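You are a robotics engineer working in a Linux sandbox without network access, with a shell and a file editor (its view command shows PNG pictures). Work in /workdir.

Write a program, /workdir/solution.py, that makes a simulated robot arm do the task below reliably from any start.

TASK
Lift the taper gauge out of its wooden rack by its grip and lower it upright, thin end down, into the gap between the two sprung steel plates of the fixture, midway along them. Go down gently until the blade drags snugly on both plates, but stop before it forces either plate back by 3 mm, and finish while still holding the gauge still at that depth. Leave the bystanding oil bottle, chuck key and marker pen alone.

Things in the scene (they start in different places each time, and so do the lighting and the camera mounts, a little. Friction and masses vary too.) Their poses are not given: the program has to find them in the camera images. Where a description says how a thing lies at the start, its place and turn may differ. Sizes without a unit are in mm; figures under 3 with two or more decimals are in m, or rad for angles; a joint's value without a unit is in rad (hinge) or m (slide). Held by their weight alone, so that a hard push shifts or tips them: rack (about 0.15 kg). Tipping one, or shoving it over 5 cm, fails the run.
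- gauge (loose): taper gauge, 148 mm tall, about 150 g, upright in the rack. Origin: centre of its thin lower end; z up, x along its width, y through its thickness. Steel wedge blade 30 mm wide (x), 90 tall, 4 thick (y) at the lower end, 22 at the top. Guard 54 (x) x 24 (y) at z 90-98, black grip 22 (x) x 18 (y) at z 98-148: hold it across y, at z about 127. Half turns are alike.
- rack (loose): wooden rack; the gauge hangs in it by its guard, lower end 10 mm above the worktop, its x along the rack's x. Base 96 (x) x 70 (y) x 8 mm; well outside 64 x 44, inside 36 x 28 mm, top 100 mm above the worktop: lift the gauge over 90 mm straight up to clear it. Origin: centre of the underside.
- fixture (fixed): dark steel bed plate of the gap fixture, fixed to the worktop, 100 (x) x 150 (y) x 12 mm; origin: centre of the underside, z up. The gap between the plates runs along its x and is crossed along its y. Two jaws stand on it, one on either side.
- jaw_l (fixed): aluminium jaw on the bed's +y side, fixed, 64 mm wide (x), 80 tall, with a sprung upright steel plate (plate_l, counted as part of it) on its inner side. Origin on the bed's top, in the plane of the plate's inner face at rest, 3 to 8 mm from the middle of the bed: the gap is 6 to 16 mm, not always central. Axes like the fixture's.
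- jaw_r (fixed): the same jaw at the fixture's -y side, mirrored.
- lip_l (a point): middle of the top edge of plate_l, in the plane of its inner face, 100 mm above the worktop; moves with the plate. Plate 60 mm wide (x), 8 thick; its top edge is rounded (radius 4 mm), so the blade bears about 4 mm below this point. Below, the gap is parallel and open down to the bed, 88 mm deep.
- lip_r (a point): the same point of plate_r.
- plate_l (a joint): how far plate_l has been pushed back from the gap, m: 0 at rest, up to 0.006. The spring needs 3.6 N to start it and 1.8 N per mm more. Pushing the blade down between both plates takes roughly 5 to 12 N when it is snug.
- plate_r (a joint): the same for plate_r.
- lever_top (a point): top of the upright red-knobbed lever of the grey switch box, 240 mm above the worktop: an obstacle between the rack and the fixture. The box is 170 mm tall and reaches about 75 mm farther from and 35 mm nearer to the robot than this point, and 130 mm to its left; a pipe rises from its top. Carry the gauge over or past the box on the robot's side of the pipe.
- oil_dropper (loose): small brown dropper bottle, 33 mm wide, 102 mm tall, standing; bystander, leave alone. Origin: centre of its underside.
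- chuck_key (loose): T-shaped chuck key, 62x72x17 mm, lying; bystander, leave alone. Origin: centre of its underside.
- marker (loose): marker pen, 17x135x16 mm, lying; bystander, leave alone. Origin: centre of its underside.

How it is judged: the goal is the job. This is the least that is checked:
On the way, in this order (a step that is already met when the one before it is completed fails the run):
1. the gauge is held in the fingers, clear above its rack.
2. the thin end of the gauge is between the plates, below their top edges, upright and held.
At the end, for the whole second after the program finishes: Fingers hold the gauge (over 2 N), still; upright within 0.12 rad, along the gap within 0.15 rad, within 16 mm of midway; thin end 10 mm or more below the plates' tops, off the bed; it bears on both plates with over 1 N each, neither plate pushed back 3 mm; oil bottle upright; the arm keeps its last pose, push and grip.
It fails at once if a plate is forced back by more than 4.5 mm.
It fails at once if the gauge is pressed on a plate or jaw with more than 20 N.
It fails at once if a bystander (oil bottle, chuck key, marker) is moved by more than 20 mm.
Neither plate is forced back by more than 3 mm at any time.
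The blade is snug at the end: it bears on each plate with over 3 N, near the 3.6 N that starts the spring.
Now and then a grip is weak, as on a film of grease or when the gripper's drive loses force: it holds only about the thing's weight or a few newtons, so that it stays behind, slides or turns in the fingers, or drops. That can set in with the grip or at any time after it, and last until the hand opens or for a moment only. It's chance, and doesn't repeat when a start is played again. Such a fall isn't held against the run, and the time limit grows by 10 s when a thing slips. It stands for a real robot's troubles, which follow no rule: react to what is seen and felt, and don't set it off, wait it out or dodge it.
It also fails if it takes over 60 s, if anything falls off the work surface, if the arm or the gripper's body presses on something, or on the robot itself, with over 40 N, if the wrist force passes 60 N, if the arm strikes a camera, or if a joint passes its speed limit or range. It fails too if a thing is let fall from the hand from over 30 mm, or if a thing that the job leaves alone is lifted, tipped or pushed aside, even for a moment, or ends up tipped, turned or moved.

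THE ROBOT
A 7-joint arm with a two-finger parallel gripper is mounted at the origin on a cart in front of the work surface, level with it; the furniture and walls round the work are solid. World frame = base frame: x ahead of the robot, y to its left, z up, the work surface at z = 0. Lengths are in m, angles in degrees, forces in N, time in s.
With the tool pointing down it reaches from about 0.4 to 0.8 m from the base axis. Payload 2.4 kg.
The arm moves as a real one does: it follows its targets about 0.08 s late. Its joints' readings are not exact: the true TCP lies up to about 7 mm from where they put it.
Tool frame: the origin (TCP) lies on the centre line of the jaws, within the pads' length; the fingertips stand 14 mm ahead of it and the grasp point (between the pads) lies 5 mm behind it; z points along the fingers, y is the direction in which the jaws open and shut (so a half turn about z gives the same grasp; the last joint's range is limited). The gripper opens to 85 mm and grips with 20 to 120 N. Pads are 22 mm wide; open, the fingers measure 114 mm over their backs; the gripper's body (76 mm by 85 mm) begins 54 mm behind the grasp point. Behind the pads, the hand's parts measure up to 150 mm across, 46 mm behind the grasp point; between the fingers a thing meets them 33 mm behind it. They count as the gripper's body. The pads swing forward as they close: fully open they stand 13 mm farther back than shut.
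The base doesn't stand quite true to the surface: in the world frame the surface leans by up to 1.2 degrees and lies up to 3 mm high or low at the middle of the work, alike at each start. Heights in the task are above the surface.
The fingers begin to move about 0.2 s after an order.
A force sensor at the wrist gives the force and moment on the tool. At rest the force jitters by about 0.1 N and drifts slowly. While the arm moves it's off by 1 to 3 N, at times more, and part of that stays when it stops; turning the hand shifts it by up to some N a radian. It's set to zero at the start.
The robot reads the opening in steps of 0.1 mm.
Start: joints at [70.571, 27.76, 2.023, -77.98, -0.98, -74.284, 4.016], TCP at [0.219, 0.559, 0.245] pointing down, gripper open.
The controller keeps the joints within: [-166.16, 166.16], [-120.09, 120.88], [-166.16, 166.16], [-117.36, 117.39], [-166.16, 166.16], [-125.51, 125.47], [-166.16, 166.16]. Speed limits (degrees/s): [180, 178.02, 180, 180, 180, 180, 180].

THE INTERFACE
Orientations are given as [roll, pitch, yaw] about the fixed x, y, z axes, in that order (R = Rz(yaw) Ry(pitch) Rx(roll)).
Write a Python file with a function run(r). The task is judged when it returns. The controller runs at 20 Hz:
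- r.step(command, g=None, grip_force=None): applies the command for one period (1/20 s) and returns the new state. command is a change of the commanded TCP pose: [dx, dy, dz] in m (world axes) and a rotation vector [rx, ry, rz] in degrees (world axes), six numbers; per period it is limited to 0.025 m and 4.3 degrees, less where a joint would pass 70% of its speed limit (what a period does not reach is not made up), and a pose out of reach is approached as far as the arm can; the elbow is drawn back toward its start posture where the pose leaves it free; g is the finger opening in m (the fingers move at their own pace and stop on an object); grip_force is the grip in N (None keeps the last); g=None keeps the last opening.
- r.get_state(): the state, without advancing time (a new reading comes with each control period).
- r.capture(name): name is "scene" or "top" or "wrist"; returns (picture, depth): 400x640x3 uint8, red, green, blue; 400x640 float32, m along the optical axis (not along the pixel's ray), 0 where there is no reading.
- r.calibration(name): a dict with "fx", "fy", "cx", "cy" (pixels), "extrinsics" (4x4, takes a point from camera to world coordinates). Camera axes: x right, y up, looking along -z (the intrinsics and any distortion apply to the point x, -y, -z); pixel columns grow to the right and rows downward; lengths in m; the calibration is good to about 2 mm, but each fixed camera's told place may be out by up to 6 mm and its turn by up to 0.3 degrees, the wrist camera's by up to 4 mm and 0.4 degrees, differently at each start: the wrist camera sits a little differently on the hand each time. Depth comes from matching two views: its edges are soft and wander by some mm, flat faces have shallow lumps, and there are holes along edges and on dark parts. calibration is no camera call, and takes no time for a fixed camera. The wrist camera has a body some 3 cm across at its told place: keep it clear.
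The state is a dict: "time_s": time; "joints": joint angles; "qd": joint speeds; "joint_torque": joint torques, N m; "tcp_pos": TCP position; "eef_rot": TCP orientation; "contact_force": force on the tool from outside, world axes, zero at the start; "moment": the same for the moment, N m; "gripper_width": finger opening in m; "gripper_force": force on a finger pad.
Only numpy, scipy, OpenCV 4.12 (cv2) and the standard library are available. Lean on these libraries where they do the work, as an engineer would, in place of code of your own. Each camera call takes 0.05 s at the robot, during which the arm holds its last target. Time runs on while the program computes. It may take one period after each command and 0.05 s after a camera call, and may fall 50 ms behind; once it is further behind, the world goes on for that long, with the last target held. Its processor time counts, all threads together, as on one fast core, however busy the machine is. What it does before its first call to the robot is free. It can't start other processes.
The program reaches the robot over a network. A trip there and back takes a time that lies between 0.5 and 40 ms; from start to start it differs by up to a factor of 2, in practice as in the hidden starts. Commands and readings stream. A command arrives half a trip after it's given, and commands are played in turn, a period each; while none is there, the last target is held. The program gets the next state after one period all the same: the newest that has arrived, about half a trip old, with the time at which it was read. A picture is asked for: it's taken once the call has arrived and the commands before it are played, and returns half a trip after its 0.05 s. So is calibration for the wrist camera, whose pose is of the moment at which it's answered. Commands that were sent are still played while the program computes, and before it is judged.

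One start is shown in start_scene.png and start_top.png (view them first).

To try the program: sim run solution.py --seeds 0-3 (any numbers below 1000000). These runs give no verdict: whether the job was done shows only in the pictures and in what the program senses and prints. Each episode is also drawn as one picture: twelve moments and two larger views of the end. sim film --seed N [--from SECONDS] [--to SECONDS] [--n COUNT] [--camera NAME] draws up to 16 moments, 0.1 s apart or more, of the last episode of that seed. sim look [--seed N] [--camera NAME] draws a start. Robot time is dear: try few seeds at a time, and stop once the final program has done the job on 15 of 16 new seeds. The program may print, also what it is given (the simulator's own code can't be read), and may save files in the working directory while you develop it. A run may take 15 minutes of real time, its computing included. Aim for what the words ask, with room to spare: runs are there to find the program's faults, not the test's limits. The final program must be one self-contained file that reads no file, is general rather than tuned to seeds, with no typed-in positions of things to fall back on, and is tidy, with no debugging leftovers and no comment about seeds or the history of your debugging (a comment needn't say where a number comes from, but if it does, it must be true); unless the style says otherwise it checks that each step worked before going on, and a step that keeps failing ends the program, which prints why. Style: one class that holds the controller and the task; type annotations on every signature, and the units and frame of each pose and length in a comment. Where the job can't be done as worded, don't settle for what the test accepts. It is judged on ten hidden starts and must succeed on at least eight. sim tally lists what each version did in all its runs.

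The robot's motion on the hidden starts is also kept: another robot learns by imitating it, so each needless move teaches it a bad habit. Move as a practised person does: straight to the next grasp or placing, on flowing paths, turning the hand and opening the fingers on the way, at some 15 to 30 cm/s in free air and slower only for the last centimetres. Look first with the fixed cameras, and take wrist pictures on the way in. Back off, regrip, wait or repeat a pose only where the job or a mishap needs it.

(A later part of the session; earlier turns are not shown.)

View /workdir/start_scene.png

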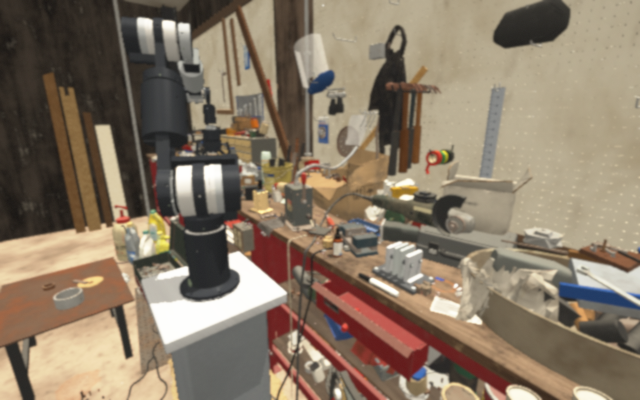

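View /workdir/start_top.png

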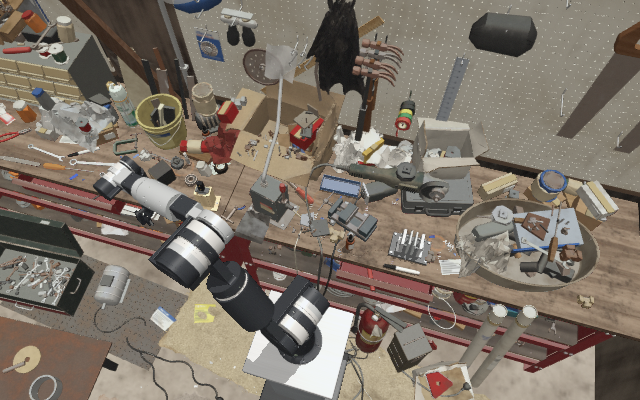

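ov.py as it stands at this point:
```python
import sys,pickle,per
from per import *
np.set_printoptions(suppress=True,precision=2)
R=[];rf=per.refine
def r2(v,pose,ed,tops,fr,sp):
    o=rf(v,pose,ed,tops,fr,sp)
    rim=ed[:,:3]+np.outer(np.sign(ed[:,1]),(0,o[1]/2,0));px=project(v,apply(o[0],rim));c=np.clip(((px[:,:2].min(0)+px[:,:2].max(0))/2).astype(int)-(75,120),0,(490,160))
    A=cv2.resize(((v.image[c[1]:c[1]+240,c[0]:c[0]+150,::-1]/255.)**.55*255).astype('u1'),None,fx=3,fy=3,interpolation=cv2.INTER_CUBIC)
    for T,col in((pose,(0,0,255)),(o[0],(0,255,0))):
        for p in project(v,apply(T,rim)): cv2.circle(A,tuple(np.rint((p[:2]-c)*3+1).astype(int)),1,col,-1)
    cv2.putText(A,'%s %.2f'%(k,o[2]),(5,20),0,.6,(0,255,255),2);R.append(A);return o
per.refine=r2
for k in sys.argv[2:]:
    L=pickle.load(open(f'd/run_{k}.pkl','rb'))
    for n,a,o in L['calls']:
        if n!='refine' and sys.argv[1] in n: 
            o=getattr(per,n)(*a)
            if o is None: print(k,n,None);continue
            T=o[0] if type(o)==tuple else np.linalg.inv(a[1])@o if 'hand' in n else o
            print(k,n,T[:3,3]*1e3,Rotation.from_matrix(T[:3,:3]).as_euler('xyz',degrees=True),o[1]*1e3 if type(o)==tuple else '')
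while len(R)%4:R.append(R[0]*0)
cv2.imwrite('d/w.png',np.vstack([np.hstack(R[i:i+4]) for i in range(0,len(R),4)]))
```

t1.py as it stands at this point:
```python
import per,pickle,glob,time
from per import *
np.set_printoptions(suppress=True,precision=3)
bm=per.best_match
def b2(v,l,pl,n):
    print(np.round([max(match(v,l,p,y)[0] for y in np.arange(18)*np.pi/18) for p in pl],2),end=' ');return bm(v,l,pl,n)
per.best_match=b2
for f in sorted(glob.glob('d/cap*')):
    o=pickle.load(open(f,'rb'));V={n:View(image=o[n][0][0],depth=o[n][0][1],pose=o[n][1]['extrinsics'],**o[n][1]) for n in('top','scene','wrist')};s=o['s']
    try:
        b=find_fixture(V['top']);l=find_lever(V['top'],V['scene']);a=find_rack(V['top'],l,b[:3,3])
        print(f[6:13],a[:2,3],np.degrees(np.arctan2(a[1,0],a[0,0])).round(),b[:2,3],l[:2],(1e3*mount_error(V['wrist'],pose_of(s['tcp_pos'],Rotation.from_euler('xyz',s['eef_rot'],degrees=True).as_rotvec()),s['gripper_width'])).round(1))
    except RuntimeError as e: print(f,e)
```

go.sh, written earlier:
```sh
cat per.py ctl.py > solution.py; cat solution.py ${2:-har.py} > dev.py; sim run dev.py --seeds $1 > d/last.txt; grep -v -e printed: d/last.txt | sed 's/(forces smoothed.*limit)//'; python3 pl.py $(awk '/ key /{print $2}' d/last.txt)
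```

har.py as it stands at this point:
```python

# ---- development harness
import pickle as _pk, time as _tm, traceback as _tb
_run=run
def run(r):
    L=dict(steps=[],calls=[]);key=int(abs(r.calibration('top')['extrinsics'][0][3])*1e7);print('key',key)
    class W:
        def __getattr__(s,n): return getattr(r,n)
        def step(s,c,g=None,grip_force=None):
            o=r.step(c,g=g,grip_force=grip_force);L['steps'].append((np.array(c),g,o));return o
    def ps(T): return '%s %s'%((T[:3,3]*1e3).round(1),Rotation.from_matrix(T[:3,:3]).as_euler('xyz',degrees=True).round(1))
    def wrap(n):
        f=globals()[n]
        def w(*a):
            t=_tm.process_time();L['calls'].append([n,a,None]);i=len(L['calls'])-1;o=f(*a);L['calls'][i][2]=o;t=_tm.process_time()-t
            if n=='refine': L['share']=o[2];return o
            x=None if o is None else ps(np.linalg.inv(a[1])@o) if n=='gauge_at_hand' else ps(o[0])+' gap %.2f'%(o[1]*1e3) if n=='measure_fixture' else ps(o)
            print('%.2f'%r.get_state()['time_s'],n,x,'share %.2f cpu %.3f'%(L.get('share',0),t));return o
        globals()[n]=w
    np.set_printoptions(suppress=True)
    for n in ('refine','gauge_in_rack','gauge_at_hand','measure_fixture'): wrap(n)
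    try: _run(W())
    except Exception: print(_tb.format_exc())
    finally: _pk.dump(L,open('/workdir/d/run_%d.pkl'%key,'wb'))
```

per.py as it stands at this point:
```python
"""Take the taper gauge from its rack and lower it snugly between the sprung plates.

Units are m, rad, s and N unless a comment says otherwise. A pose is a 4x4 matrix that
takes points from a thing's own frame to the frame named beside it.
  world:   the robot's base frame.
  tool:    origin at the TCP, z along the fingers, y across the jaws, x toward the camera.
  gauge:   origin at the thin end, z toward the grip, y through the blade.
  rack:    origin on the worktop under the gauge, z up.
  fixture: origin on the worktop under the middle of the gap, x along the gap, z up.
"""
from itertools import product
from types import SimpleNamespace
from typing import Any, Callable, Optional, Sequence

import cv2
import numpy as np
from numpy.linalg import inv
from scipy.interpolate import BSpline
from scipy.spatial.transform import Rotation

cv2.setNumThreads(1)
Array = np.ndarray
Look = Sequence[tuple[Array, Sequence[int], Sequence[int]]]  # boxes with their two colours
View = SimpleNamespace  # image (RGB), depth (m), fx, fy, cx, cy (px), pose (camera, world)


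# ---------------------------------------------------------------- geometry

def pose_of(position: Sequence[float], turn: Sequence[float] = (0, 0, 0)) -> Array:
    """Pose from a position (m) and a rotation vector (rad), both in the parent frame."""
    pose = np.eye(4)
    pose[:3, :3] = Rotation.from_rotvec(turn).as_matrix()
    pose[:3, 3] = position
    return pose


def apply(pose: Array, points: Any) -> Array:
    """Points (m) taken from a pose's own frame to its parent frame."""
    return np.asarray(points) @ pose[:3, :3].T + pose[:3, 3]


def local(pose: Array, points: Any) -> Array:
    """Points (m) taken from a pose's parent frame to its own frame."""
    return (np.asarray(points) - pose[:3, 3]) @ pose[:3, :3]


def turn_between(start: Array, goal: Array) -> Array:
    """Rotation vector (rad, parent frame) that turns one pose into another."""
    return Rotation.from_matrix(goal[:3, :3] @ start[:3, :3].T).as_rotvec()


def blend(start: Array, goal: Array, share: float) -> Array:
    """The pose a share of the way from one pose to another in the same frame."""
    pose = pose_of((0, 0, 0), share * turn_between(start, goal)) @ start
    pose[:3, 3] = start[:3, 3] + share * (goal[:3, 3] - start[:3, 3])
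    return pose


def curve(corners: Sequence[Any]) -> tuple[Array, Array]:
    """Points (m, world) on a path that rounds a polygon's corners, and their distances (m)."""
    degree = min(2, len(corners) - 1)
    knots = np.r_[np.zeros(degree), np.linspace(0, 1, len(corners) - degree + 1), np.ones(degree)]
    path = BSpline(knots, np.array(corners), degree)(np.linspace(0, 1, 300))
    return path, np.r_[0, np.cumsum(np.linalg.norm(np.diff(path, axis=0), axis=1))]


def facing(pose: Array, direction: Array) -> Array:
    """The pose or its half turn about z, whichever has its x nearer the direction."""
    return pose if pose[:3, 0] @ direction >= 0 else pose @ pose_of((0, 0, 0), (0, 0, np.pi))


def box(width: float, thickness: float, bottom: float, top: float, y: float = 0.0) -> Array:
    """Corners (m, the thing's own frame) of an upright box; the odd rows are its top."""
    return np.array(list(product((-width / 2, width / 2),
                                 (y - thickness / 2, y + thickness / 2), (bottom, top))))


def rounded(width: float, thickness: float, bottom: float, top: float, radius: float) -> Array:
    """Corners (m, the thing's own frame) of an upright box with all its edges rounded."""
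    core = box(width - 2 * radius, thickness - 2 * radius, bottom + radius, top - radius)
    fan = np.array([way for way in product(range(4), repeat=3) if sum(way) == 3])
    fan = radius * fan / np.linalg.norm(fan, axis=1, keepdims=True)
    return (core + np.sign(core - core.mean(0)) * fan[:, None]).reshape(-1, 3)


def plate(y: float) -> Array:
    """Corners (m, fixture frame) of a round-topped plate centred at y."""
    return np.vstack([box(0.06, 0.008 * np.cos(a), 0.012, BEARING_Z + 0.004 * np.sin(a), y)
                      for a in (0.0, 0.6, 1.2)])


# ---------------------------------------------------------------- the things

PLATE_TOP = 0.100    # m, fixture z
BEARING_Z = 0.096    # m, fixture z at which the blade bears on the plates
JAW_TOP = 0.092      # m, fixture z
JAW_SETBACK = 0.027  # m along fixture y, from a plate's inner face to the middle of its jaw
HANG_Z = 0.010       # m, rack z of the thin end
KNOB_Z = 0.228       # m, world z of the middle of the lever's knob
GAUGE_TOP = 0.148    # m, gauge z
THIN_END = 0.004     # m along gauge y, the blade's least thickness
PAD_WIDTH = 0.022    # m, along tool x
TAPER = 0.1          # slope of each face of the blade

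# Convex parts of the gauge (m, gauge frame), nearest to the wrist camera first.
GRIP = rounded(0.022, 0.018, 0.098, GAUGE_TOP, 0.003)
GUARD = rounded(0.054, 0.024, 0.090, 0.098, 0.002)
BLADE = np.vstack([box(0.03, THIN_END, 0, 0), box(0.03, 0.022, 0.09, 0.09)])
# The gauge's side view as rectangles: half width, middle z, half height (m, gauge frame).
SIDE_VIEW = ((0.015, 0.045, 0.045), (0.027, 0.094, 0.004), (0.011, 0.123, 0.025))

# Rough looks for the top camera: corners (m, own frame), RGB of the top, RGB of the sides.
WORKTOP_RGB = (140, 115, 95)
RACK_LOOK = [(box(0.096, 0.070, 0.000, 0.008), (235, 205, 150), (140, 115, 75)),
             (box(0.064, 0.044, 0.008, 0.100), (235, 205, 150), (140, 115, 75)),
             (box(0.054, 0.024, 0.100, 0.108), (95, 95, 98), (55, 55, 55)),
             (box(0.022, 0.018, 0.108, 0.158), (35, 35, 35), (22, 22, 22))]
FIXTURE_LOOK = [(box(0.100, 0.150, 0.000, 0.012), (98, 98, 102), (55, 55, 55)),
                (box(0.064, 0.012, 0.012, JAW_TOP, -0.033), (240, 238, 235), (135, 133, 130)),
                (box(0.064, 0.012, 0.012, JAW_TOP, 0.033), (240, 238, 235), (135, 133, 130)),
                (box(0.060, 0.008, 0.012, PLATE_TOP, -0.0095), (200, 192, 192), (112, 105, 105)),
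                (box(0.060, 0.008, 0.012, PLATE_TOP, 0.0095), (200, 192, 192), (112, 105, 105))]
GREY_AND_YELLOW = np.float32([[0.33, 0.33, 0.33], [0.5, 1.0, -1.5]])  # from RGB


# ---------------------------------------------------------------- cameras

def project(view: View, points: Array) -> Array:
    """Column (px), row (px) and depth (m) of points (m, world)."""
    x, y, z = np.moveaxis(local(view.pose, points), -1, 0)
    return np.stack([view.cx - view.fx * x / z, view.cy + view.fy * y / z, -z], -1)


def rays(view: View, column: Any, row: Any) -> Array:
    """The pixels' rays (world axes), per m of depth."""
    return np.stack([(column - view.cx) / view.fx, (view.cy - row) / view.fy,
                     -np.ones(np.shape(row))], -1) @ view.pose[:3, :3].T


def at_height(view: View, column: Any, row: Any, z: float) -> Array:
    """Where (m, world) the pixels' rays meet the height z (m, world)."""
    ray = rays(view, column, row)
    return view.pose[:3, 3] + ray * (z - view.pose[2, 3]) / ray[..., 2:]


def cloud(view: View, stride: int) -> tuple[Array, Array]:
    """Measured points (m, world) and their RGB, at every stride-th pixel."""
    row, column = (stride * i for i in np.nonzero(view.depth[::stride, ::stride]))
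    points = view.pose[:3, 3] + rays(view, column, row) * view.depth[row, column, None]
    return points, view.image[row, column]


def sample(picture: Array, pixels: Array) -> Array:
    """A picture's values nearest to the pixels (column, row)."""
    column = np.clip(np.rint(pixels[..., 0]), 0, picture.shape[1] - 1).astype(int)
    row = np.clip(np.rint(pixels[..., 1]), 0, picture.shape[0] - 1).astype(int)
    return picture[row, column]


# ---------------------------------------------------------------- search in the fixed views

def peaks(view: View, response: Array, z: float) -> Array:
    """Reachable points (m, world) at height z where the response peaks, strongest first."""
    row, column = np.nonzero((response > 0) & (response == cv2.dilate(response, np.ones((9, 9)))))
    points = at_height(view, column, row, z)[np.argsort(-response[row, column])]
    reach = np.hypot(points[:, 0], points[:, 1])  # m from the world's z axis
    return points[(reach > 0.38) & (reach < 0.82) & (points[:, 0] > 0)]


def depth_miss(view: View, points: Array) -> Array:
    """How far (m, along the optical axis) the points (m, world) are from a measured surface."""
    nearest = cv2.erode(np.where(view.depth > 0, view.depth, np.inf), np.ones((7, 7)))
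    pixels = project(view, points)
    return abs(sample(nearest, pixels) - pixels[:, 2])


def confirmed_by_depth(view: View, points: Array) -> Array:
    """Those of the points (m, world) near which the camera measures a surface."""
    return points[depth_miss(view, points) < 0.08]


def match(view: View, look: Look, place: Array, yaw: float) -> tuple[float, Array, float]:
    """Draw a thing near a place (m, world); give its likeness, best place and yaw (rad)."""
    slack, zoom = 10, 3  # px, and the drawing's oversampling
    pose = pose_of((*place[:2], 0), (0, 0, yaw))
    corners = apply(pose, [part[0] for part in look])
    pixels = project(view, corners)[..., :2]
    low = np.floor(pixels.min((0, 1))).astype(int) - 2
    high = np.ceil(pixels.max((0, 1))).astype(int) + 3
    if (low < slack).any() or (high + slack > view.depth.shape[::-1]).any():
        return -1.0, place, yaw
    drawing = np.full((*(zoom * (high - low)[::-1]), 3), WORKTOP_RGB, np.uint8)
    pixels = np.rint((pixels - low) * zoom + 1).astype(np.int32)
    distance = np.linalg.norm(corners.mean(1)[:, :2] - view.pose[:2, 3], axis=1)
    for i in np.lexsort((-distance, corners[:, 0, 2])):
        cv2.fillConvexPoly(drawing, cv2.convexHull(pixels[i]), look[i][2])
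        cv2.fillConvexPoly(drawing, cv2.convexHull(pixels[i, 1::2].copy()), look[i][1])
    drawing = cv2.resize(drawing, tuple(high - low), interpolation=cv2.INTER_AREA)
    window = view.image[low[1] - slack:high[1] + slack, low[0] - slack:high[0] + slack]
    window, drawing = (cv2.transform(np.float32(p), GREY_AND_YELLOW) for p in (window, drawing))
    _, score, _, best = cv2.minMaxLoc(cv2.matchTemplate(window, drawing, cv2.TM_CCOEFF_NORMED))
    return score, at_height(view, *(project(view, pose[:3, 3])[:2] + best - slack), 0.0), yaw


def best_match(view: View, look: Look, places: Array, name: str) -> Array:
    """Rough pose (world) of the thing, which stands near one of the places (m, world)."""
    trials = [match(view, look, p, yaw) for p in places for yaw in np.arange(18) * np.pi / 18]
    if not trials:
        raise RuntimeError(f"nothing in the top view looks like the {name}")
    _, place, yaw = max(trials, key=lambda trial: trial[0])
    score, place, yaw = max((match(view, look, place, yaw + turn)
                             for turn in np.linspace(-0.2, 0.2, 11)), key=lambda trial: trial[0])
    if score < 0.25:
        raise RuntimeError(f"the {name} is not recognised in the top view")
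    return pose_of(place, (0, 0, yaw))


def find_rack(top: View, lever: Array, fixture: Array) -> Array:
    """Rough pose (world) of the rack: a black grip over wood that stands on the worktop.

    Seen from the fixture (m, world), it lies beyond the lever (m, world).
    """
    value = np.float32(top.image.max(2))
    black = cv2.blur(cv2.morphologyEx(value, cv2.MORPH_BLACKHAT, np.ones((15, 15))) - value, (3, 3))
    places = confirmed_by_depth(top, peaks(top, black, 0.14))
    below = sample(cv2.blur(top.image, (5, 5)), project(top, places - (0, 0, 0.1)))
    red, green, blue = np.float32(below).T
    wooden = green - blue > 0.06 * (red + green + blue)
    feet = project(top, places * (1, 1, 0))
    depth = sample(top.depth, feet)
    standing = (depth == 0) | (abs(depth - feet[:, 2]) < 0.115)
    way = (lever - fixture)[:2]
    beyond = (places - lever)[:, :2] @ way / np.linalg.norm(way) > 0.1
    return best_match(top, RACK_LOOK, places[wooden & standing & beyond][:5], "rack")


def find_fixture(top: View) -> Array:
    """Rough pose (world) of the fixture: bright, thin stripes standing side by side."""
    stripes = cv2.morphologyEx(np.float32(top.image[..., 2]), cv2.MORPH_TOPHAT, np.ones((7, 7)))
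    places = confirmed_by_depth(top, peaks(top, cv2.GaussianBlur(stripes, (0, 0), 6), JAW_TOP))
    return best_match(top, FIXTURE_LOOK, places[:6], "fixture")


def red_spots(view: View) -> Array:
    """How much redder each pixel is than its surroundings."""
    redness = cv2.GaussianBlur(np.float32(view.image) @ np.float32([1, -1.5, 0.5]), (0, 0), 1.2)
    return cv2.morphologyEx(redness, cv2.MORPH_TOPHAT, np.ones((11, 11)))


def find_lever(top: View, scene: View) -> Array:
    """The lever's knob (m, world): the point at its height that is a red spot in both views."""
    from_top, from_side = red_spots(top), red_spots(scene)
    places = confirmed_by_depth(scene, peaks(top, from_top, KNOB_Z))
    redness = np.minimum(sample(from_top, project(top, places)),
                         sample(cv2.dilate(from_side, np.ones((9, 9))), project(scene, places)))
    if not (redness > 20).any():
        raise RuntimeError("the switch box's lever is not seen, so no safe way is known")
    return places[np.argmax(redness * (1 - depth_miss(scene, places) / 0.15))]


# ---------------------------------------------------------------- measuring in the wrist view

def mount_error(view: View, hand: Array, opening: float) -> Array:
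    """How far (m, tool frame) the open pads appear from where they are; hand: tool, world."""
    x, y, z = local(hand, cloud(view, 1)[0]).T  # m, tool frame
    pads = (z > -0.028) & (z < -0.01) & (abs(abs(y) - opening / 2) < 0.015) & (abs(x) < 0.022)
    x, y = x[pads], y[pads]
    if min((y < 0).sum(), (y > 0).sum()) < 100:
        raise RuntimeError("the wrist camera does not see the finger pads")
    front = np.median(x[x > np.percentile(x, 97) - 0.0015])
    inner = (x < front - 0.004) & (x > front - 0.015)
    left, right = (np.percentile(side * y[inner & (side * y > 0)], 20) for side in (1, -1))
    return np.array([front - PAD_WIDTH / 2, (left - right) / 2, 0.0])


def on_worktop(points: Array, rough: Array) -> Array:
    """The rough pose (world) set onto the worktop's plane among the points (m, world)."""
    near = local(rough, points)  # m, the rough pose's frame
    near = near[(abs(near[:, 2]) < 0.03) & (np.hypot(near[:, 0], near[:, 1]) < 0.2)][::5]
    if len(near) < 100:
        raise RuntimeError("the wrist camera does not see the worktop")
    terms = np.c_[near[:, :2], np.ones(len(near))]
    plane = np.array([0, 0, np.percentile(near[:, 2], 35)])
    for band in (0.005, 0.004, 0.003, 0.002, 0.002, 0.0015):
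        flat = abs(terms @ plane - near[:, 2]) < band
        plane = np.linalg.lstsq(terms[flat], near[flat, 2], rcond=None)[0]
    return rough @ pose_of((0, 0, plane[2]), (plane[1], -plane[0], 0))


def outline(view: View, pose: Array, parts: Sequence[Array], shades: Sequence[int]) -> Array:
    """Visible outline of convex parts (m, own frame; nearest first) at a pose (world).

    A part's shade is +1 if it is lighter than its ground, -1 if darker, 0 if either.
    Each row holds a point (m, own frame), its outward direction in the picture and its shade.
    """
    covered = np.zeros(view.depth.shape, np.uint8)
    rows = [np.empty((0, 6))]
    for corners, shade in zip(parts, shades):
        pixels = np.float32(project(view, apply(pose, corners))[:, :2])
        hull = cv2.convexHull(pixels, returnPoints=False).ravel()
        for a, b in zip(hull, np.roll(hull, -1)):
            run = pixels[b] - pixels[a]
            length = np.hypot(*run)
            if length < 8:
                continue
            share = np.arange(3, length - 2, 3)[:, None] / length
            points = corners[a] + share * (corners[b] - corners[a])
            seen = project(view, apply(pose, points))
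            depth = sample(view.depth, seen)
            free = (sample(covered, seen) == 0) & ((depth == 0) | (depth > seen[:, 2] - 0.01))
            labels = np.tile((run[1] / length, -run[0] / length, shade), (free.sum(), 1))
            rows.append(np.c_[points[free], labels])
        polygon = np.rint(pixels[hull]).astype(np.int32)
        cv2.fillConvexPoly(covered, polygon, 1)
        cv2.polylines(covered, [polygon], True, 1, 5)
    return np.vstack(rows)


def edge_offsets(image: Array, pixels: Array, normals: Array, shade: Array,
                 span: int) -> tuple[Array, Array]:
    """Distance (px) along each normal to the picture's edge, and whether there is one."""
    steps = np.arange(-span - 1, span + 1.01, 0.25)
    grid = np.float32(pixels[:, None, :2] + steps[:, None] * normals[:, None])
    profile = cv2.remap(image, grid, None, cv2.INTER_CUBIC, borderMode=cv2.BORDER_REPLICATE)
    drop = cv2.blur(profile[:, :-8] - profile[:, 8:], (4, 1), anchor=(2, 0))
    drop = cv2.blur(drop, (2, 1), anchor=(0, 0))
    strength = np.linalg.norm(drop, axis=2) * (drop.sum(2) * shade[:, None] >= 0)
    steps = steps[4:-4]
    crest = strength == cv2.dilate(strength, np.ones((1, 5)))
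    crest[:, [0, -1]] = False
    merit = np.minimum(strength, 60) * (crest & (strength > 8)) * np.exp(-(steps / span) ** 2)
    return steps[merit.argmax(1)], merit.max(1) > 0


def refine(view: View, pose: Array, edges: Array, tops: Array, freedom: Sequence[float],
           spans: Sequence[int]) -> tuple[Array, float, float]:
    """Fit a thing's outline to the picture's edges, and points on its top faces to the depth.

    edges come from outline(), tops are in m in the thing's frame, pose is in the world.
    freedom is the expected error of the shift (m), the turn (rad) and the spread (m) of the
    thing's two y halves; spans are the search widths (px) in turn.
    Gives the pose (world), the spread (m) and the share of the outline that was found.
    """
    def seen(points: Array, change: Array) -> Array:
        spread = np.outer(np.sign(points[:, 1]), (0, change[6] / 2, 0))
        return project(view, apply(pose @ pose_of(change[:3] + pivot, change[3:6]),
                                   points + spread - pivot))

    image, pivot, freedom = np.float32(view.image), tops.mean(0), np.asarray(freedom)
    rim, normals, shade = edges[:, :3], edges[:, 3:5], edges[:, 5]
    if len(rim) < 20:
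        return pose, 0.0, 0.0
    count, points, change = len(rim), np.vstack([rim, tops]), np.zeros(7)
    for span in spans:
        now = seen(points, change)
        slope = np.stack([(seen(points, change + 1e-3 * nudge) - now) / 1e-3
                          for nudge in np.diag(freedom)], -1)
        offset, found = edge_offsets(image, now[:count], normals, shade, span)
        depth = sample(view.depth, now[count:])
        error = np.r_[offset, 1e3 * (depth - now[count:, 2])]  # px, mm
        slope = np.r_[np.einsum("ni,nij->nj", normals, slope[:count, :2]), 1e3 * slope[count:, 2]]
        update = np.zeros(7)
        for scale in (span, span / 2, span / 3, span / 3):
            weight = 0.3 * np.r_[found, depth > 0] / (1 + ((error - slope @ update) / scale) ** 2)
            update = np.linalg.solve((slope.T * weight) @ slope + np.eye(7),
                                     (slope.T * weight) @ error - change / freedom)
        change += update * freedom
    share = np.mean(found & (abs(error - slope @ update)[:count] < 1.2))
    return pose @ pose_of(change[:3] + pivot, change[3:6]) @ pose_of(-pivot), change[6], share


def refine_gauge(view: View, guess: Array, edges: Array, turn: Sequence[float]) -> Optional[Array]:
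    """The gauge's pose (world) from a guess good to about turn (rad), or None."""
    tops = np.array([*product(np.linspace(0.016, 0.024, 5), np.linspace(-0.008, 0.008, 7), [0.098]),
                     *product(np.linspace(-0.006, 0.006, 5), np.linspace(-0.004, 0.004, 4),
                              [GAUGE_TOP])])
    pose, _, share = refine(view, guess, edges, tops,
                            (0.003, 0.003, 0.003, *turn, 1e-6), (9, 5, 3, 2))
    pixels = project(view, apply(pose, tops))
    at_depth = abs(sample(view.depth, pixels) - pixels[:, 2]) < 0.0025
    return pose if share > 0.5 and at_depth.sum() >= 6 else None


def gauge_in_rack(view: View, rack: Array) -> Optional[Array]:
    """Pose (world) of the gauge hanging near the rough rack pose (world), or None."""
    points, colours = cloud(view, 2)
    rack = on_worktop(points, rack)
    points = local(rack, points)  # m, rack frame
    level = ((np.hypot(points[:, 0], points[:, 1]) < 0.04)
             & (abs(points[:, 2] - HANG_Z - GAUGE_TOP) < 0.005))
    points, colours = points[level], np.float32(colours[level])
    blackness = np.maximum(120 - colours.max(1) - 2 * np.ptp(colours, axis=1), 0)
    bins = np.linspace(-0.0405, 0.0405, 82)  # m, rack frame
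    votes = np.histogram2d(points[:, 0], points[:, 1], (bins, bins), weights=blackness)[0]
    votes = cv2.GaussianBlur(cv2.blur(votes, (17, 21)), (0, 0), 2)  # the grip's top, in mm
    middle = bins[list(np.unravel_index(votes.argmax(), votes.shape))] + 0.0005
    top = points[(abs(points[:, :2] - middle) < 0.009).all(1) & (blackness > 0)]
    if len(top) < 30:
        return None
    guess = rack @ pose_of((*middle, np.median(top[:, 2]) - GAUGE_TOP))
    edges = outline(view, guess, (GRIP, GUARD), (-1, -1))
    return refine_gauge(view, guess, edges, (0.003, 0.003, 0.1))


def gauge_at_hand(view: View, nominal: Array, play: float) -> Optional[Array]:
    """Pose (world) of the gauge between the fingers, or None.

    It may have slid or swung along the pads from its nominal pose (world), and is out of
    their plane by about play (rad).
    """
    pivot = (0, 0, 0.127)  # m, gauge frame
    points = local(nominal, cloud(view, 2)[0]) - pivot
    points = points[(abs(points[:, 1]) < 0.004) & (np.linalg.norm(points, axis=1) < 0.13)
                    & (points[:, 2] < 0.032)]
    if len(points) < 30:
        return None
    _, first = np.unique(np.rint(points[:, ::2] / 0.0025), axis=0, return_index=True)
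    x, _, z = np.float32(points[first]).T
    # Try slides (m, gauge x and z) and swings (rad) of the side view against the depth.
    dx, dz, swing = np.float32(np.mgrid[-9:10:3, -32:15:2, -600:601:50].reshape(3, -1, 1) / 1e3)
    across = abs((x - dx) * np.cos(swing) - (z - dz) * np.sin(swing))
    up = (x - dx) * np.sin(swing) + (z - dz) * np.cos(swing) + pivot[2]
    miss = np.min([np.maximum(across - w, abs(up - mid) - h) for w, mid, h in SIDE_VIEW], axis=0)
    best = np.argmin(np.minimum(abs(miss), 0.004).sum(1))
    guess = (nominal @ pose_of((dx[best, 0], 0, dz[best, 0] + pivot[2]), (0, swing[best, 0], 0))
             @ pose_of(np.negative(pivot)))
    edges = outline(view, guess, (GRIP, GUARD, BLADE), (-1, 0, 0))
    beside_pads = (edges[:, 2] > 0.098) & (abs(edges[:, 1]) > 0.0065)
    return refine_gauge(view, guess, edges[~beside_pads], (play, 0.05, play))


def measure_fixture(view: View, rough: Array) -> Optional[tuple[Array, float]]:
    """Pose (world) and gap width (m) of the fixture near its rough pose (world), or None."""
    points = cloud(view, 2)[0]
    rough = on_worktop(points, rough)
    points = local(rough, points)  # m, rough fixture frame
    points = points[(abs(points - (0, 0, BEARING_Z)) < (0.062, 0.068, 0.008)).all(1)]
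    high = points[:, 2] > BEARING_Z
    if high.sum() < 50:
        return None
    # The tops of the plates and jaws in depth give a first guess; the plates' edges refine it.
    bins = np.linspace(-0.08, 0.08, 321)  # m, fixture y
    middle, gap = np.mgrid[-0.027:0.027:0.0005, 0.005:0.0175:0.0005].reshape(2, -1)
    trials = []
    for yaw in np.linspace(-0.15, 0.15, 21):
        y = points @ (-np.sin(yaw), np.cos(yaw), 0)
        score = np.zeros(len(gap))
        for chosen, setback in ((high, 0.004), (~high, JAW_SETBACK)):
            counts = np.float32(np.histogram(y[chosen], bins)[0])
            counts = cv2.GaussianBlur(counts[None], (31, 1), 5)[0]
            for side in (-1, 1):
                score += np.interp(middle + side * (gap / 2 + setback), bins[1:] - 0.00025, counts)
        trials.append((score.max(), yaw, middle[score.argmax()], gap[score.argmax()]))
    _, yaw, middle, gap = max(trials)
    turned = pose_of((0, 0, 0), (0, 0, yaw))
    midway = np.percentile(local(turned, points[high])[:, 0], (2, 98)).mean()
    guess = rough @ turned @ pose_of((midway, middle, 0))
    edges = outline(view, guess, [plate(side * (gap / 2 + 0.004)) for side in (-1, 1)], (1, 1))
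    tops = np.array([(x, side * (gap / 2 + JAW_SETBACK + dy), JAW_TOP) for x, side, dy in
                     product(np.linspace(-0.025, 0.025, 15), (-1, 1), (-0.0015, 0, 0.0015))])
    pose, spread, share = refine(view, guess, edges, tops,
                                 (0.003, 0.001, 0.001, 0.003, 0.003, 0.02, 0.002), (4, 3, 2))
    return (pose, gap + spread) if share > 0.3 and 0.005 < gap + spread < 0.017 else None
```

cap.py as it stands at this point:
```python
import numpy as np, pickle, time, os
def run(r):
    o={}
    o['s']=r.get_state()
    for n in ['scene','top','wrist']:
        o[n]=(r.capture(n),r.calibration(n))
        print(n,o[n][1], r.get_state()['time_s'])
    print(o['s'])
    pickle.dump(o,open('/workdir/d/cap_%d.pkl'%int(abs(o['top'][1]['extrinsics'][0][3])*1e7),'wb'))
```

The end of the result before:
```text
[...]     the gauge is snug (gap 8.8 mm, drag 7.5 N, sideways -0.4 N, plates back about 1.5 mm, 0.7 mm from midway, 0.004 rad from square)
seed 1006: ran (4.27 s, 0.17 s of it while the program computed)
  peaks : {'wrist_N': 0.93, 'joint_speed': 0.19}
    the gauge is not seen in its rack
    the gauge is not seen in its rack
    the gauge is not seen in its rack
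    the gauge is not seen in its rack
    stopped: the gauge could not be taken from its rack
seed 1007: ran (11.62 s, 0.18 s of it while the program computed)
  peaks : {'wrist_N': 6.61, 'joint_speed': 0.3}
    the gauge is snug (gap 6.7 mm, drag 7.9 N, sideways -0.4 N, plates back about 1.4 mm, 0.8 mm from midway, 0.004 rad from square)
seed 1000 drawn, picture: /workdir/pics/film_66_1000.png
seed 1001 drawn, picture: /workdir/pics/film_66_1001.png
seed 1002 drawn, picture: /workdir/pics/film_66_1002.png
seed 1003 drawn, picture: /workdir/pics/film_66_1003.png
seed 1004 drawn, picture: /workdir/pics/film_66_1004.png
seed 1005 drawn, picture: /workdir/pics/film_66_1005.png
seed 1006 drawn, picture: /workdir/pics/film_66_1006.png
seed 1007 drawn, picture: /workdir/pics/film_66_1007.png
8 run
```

```bash
cd /workdir; sed 's/^    try: _run(W())/    GaugeTask.close_fingers=lambda s:1\/0\n    try: _run(W())/' har.py > har3.py; sh go.sh 1003,1006 har3.py | grep -e key -e gauge_in; python3 ov.py rack $(awk '/ key /{print $2}' d/last.txt)
```

View /workdir/pics/film_66_1006.png

View /workdir/d/w.png

```text
    key 3963550
    2.44 gauge_in_rack [566.2 410.3  11.3] [ 0.8 -1.  67.8] share 0.86 cpu 0.014
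    key 3813371
    2.36 gauge_in_rack None share 0.59 cpu 0.011
    2.54 gauge_in_rack None share 0.57 cpu 0.013
    2.72 gauge_in_rack None share 0.59 cpu 0.012
    2.90 gauge_in_rack None share 0.62 cpu 0.014
3963550 gauge_in_rack [566.19 410.25  11.35] [ 0.79 -0.95 67.79] 
3813371 gauge_in_rack None
3813371 gauge_in_rack None
3813371 gauge_in_rack None
3813371 gauge_in_rack None
```

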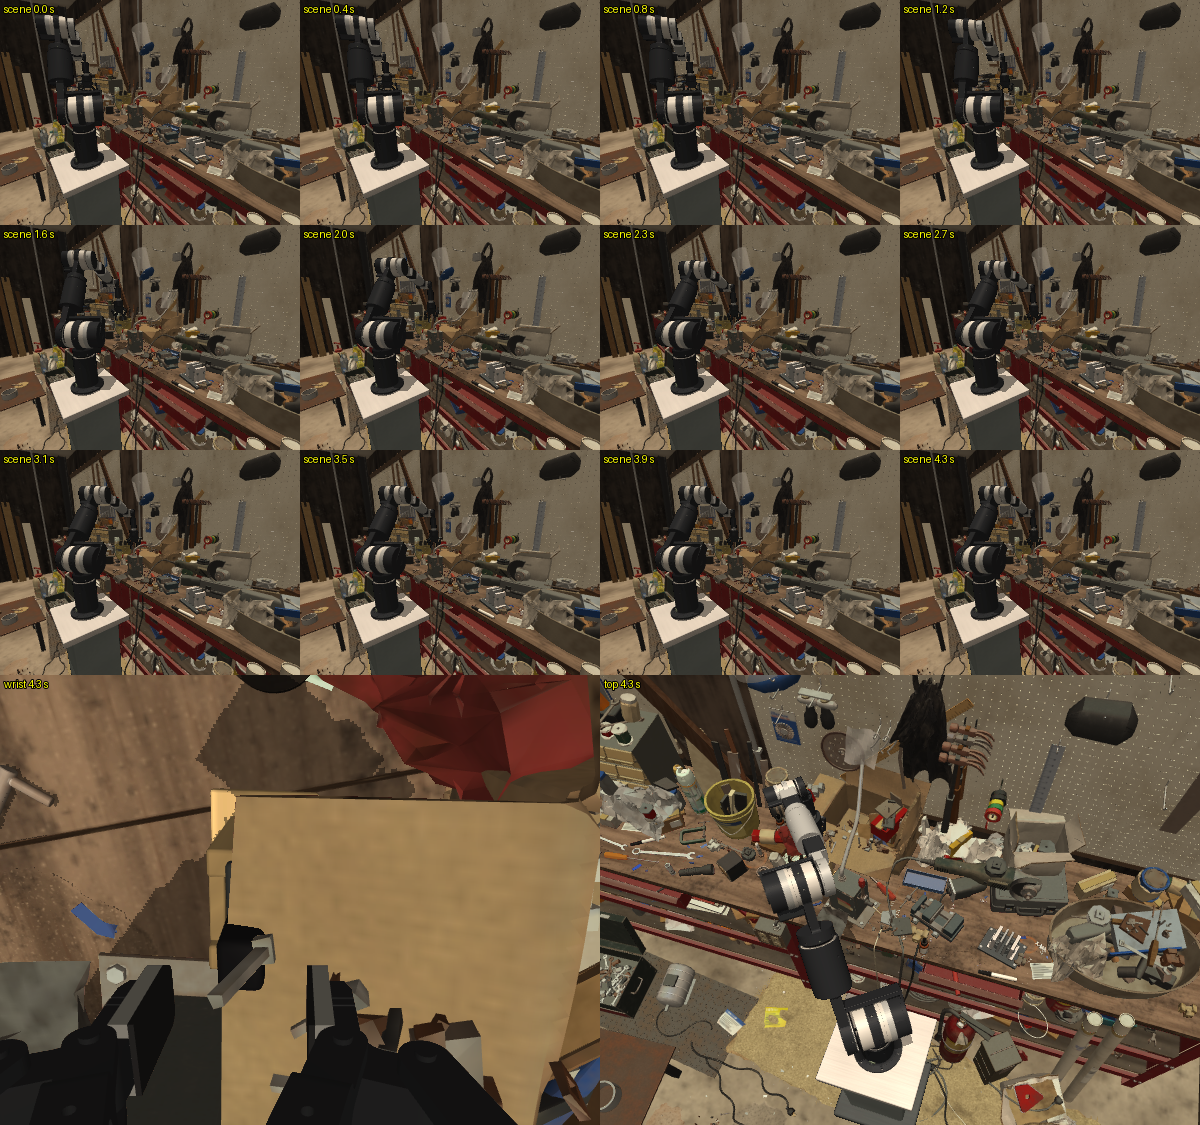

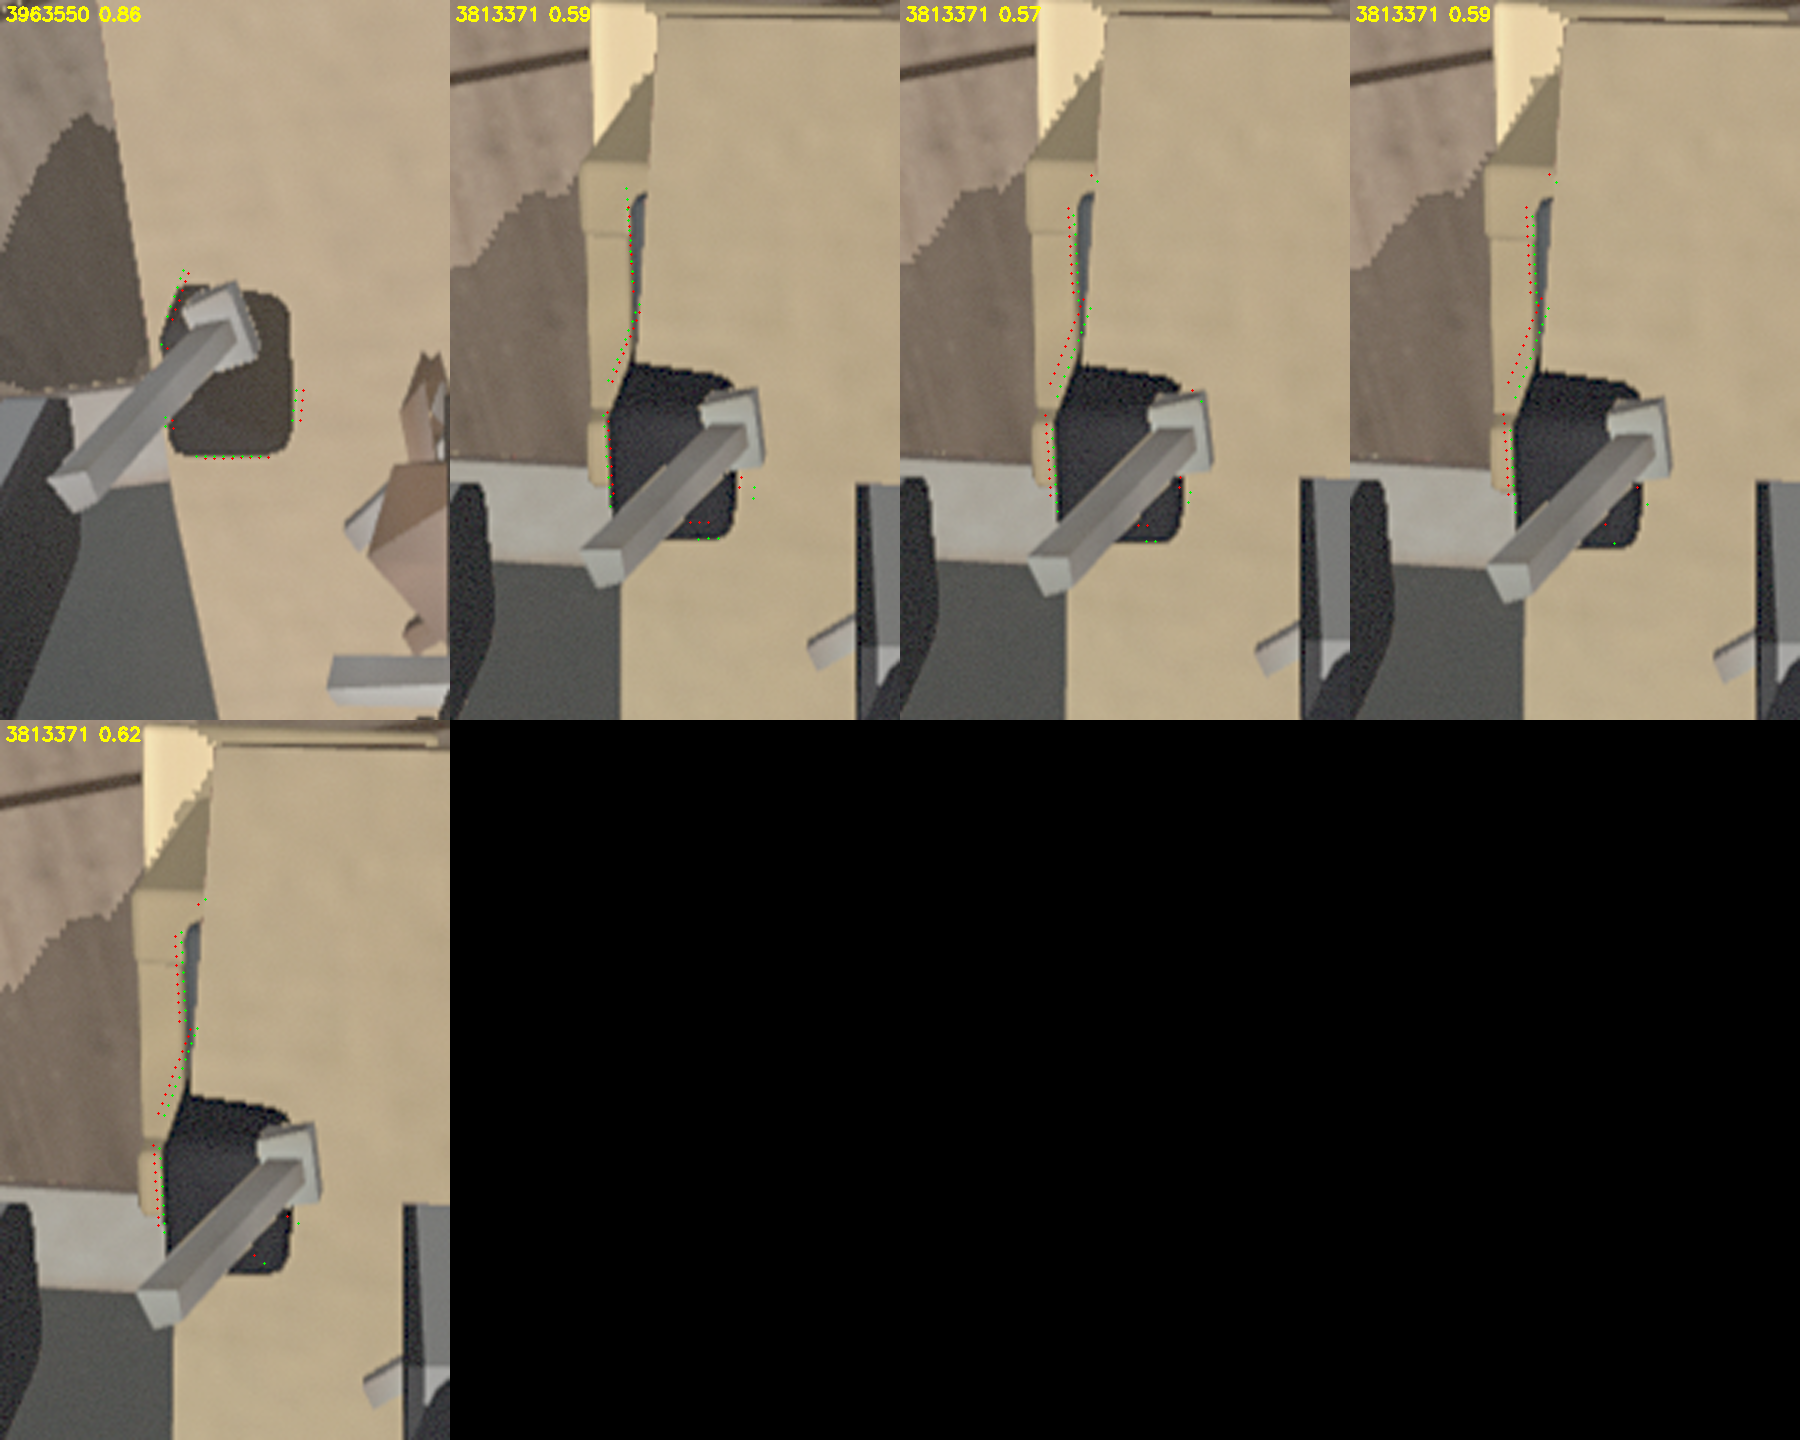

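```bash
cd /workdir; python3 - <<'E'
s=open('per.py').read()
a=s.index("def refine_gauge");b=s.index("def gauge_at_hand")
s=s[:a]+'''def at_depth(view: View, pose: Array, points: Array) -> Array:
    """Those of a thing's points (m, own frame) that the depth shows at its pose (world)."""
    pixels = project(view, apply(pose, points))
    return points[abs(sample(view.depth, pixels) - pixels[:, 2]) < 0.0025]


def gauge_in_rack(view: View, rack: Array) -> Optional[Array]:
    """Pose (world) of the gauge hanging near the rough rack pose (world), or None.

    The black top of the grip gives its place. The outline refines that, where clutter leaves
    enough of it in view.
    """
    points, colours = cloud(view, 2)
    rack = on_worktop(points, rack)
    level = rack @ pose_of((0, 0, HANG_Z + GAUGE_TOP))  # pose of the grip's top, world
    points, eye = local(level, points), local(level, view.pose[:3, 3])  # m, in that frame
    near = (np.hypot(points[:, 0], points[:, 1]) < 0.04) & (abs(points[:, 2] - 0.004) < 0.009)
    points, colours = points[near], np.float32(colours[near])
    points = eye + (points - eye) * eye[2] / (eye[2] - points[:, 2:])
    blackness = np.maximum(120 - colours.max(1) - 2 * np.ptp(colours, axis=1), 0)
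    bins = np.linspace(-0.0405, 0.0405, 82)
    votes = np.histogram2d(points[:, 0], points[:, 1], (bins, bins), weights=blackness ** 2)[0]
    votes = cv2.GaussianBlur(cv2.blur(votes, (17, 21)), (0, 0), 2)  # the grip's top, in mm
    middle = bins[list(np.unravel_index(votes.argmax(), votes.shape))] + 0.0005
    if ((abs(points[:, :2] - middle) < 0.01).all(1) & (blackness > 0)).sum() < 50:
        return None
    guess = rack @ pose_of((*middle, HANG_Z))
    pose, _, share = refine(view, guess, outline(view, guess, (GRIP, GUARD), (-1, -1)),
                            at_depth(view, guess, GAUGE_TOPS),
                            (0.003, 0.003, 0.0007, 0.003, 0.003, 0.05, 1e-6), (9, 5, 3, 2))
    return pose if share > 0.5 else guess


'''+s[b:]
s=s.replace('''    return refine_gauge(view, guess, edges[~beside_pads], (play, 0.05, play))''','''    pose, _, share = refine(view, guess, edges[~beside_pads], GAUGE_TOPS,
                            (0.003, 0.003, 0.003, play, 0.05, play, 1e-6), (9, 5, 3, 2))
    return pose if share > 0.5 and len(at_depth(view, pose, GAUGE_TOPS)) >= 6 else None''')
s=s.replace("# The gauge's side view as",'''# Points on the tops of the guard and the grip (m, gauge frame).
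GAUGE_TOPS = np.array([
    *product(np.linspace(0.016, 0.024, 5), np.linspace(-0.008, 0.008, 7), [0.098]),
    *product(np.linspace(-0.006, 0.006, 5), np.linspace(-0.004, 0.004, 4), [GAUGE_TOP])])
# The gauge's side view as''')
s=s.replace("    image, pivot, freedom = np.float32(view.image), tops.mean(0), np.asarray(freedom)\n","")
s=s.replace("np.vstack([rim, tops]), np.zeros(7)\n","np.vstack([rim, tops]), np.zeros(7)\n    image, pivot, freedom = np.float32(view.image), points.mean(0), np.asarray(freedom)\n")
open('per.py','w').write(s)
E
cat > t5.py <<'E'
import pickle,glob,per
from per import *
np.set_printoptions(suppress=True,precision=1)
for f in sorted(glob.glob('d/run_*')):
    for n,a,o in pickle.load(open(f,'rb'))['calls']:
        if n=='refine':continue
        p=getattr(per,n)(*a)
        if p is None or o is None: print(f,n,None if p is None else p[:3,3]*1e3);continue
        if type(p)==tuple:p,o=p[0],o[0]
        d=local(o,apply(p,(0,0,.11)))*1e3-(0,0,110);t=np.degrees(turn_between(o,p))
        if abs(d).max()>.5 or abs(t).max()>.5: print(f,n,d,t)
E
python3 t5.py; mkdir -p d/old; mv d/cap_* d/old; sed -i "s/^    print(o\['s'\])/    print('key',int(abs(o['top'][1]['extrinsics'][0][3])*1e7))/; /print(n,o/d" cap.py; sim run cap.py --seeds 100-139 | awk '/^seed.*ran/{s=$2}/key/{print $2,s}' > d/keys.txt; python3 t1.py > d/t1.txt; while read k s; do echo $s $(grep $k d/t1.txt); done < d/keys.txt
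```

```text
d/run_3685569.pkl gauge_in_rack [ 0.5 -0.1 -0.2] [-0.  -0.   0.5]
d/run_3685569.pkl gauge_in_rack [ 0.6 -0.2 -0.1] [-0.   0.   0.5]
d/run_3685569.pkl gauge_at_hand [-0.5 -0.3 -0.8] [3.7 0.1 0. ]
d/run_3685569.pkl gauge_at_hand [-0.6 -0.3 -1.1] [ 1.7 -3.7  0.1]
d/run_3685569.pkl gauge_at_hand [-0.6 -0.3 -1. ] [ 1.6 -3.6  0. ]
d/run_3685569.pkl gauge_at_hand [-0.6 -0.2 -1.2] [ 1.  -4.  -0.1]
d/run_3686066.pkl gauge_in_rack [-0.2  0.2 -0.9] [-0. -0.  0.]
d/run_3813371.pkl gauge_in_rack [562.2 413.9   9.1]
d/run_3813371.pkl gauge_in_rack [562.4 413.9   9.1]
d/run_3813371.pkl gauge_in_rack [562.4 413.9   9. ]
d/run_3813371.pkl gauge_in_rack [562.4 413.7   9. ]
d/run_3889124.pkl gauge_at_hand None
d/run_3924053.pkl gauge_in_rack [-0.3  0.1 -0.7] [-0.   0.  -0.1]
d/run_3963550.pkl gauge_in_rack [-0.5 -0.9 -1.6] [ 0.  -0.   1.4]
100: [0.63 0.12 0.2 0.16 0.33 0.23] [0.64] 4009643 [0.481 0.48 ] 95.0 [ 0.509 -0.302] [0.453 0.19 ] [-2.6 -1.2 0. ]
101: [0.19 0.7 0.7 0.23 0.09 0.31] [0.62] 3895063 [0.489 0.516] 90.0 [ 0.506 -0.325] [0.451 0.194] [-2.4 -0.7 0. ]
102: [0.62 0.25 0.24 0.31 0.12 0.31] [0.67] 3635905 [0.462 0.454] 120.0 [ 0.463 -0.334] [0.465 0.205] [ 1. -1.8 0. ]
103: [0.67 0.68 0.16 0.18 0.31 0.19] [0.52] 3837349 [0.527 0.421] 95.0 [ 0.513 -0.339] [0.453 0.209] [-2.1 0.8 0. ]
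104: [0.72 0.15 0.28 0.3 0.3 0.19] [0.76] 3942831 [0.473 0.454] 105.0 [ 0.479 -0.328] [0.439 0.196] [-2.4 -2.1 0. ]
105: [0.65 0.12 0.26 0.17 0.22 0.33] [0.64] 3829655 [0.539 0.452] 80.0 [ 0.521 -0.327] [0.463 0.206] [0.4 2.6 0. ]
106: [0.66 0.22 0.19 0.24 0.3 0.34] [0.67] 4032910 [0.522 0.442] 62.0 [ 0.496 -0.31 ] [0.446 0.189] [-0.2 -0.5 0. ]
107: [0.65 0.65 0.18 0.23 0.34 0.33] [0.57] 3931588 [0.519 0.41 ] 108.0 [ 0.463 -0.342] [0.449 0.188] [-0.6 0.3 0. ]
108: [0.65 0.32 0.21 0.22 0.14 0.26] [0.57] 3909940 [0.429 0.495] 115.0 [ 0.448 -0.331] [0.452 0.194] [-3.1 -1.4 0. ]
109: [0.65 0.2 0.14 0.21 0.29 0.1 ] [0.65] 3903697 [0.43 0.467] 95.0 [ 0.457 -0.315] [0.446 0.185] [0.8 2.9 0. ]
110: [0.61 0.6 0.21 0.29 0.13 0.38] d/cap_3931654.pkl the switch box's lever is not seen, so no safe way is known
111: [0.61 0.63 0.39 0.3 0.36 0.2 ] [0.54] 3634113 [0.517 0.394] 112.0 [ 0.475 -0.332] [0.447 0.184] [-1.7 -0.2 0. ]
112: [0.76 0.77 0.17 0.33 0.16 0.26] [0.62] 3904185 [0.544 0.432] 50.0 [ 0.471 -0.26 ] [0.458 0.207] [0.1 1.2 0. ]
113: [0.62 0.62 0.21 0.21 0.24 0.18] [0.69] 3595290 [0.441 0.491] 98.0 [ 0.416 -0.328] [0.462 0.198] [ 3.3 -0.8 0. ]
114: [0.62 0.17 0.19 0.21 0.2 0.26] [0.59 0.33] 3837956 [0.434 0.526] 110.0 [ 0.507 -0.31 ] [0.439 0.188] [-2.1 -1. 0. ]
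115: [0.71 0.71 0.18 0.37 0.19 0.26] [0.64] 3862312 [0.468 0.403] 80.0 [ 0.479 -0.314] [0.451 0.195] [ 0.9 -1.1 0. ]
116: [0.67 0.19 0.24 0.23 0.2 0.32] [0.63] 3678508 [0.425 0.509] 108.0 [ 0.462 -0.26 ] [0.449 0.196] [ 2.6 -3.1 0. ]
117: [0.59 0.61 0.31 0.32 0.29 0.36] [0.71] 3625402 [0.469 0.431] 92.0 [ 0.5 -0.279] [0.446 0.194] [ 0.8 -0.9 0. ]
118: [0.62 0.63 0.17 0.26 0.25 0.3 ] [0.53] 3749505 [0.507 0.402] 95.0 [ 0.51 -0.315] [0.446 0.196] [ 0.3 -2. 0. ]
119: [0.6 0.18 0.32 0.26 0.15 0.3 ] [0.54] 3901172 [0.522 0.409] 60.0 [ 0.522 -0.27 ] [0.457 0.204] [-3.9 0.2 0. ]
120: [0.17 0.71 0.13 0.19 0.2 0.09] [0.62] 3722356 [0.483 0.512] 75.0 [ 0.499 -0.349] [0.45 0.187] [ 0.2 -2.8 0. ]
121: [0.61 0.27 0.3 0.22 0.27 0.29] [0.67] 4044910 [0.448 0.445] 100.0 [ 0.457 -0.335] [0.449 0.192] [1.7 1.3 0. ]
122: [0.73 0.2 0.29 0.27 0.2 0.15] [0.69] 3939508 [0.471 0.442] 55.0 [ 0.457 -0.271] [0.451 0.194] [-1.7 -0.2 0. ]
123: [0.66 0.23 0.27 0.26 0.12 0.27] [0.57] 3884175 [0.485 0.458] 78.0 [ 0.484 -0.331] [0.457 0.207] [-1.1 -1.3 0. ]
124: [0.59 0.21 0.14 0.3 0.25 0.28] [0.69] 3794016 [0.457 0.456] 82.0 [ 0.485 -0.346] [0.465 0.197] [-2.9 -0.6 0. ]
125: [0.67 0.15 0.32 0.21 0.22 0.18] [0.66 0.67 0.32] 3664960 [0.47 0.502] 100.0 [ 0.492 -0.34 ] [0.453 0.198] [-0. 0.6 0. ]
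126: [0.72 0.16 0.2 0.14 0.27 0.19] [0.67] 3650497 [0.479 0.493] 115.0 [ 0.475 -0.267] [0.451 0.193] [-1.5 -2.4 0. ]
127: [0.58 0.19 0.32 0.29 0.15 0.31] [0.75 0.74 0.73] 3676438 [0.533 0.457] 108.0 [ 0.465 -0.358] [0.461 0.202] [-2. -2.1 0. ]
128: [0.67 0.29 0.16 0.31 0.27 0.15] [0.68] 3814458 [0.515 0.495] 112.0 [ 0.508 -0.268] [0.449 0.202] [2.5 1.4 0. ]
129: [0.68 0.72 0.22 0.26 0.13 0.18] [0.63] 3779016 [0.431 0.517] 95.0 [ 0.489 -0.324] [0.454 0.2 ] [-1.9 -2.5 0. ]
130: [0.63 0.23 0.23 0.17 0.26 0.19] [0.7] 3787755 [0.509 0.477] 110.0 [ 0.497 -0.341] [0.453 0.203] [-2.6 2.4 0. ]
131: [0.62 0.25 0.16 0.24 0.27 0.32] [0.65] 3989693 [0.458 0.484] 100.0 [ 0.491 -0.336] [0.451 0.197] [ 1.1 -2.2 0. ]
132: [0.67 0.34 0.35 0.39 0.35 0.35] [0.71] 3728966 [0.467 0.481] 105.0 [ 0.519 -0.306] [0.453 0.191] [-0. 0.6 0. ]
133: [0.57 0.56 0.36 0.27 0.27 0.33] [0.64] 3747537 [0.514 0.418] 108.0 [ 0.48 -0.353] [0.455 0.195] [ 1.8 -1. 0. ]
134: [0.68 0.69 0.23 0.25 0.27 0.28] [0.68] 3655572 [0.419 0.482] 95.0 [ 0.496 -0.295] [0.446 0.185] [ 1.5 -3.5 0. ]
135: [0.6 0.6 0.3 0.35 0.22 0.13] [0.54] 3930077 [0.545 0.409] 110.0 [ 0.429 -0.343] [0.451 0.197] [-1.5 -2. 0. ]
136: [0.65 0.64 0.2 0.2 0.26 0.26] [0.71] 3758068 [0.463 0.51 ] 90.0 [ 0.477 -0.283] [0.461 0.209] [ 0.5 -4. 0. ]
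137: [0.6 0.17 0.31 0.23 0.19 0.35] [0.68] 3940866 [0.495 0.464] 95.0 [ 0.445 -0.355] [0.447 0.202] [3. 0.4 0. ]
138: [0.64 0.65 0.26 0.2 0.25 0.16] [0.74] 3790705 [0.509 0.468] 88.0 [ 0.488 -0.359] [0.455 0.192] [ 0.9 -5.6 0. ]
139: [0.64 0.23 0.29 0.25 0.35 0.31] [0.68] 3585084 [0.462 0.433] 105.0 [ 0.48 -0.297] [0.452 0.193] [-2.6 -2.2 0. ]
```

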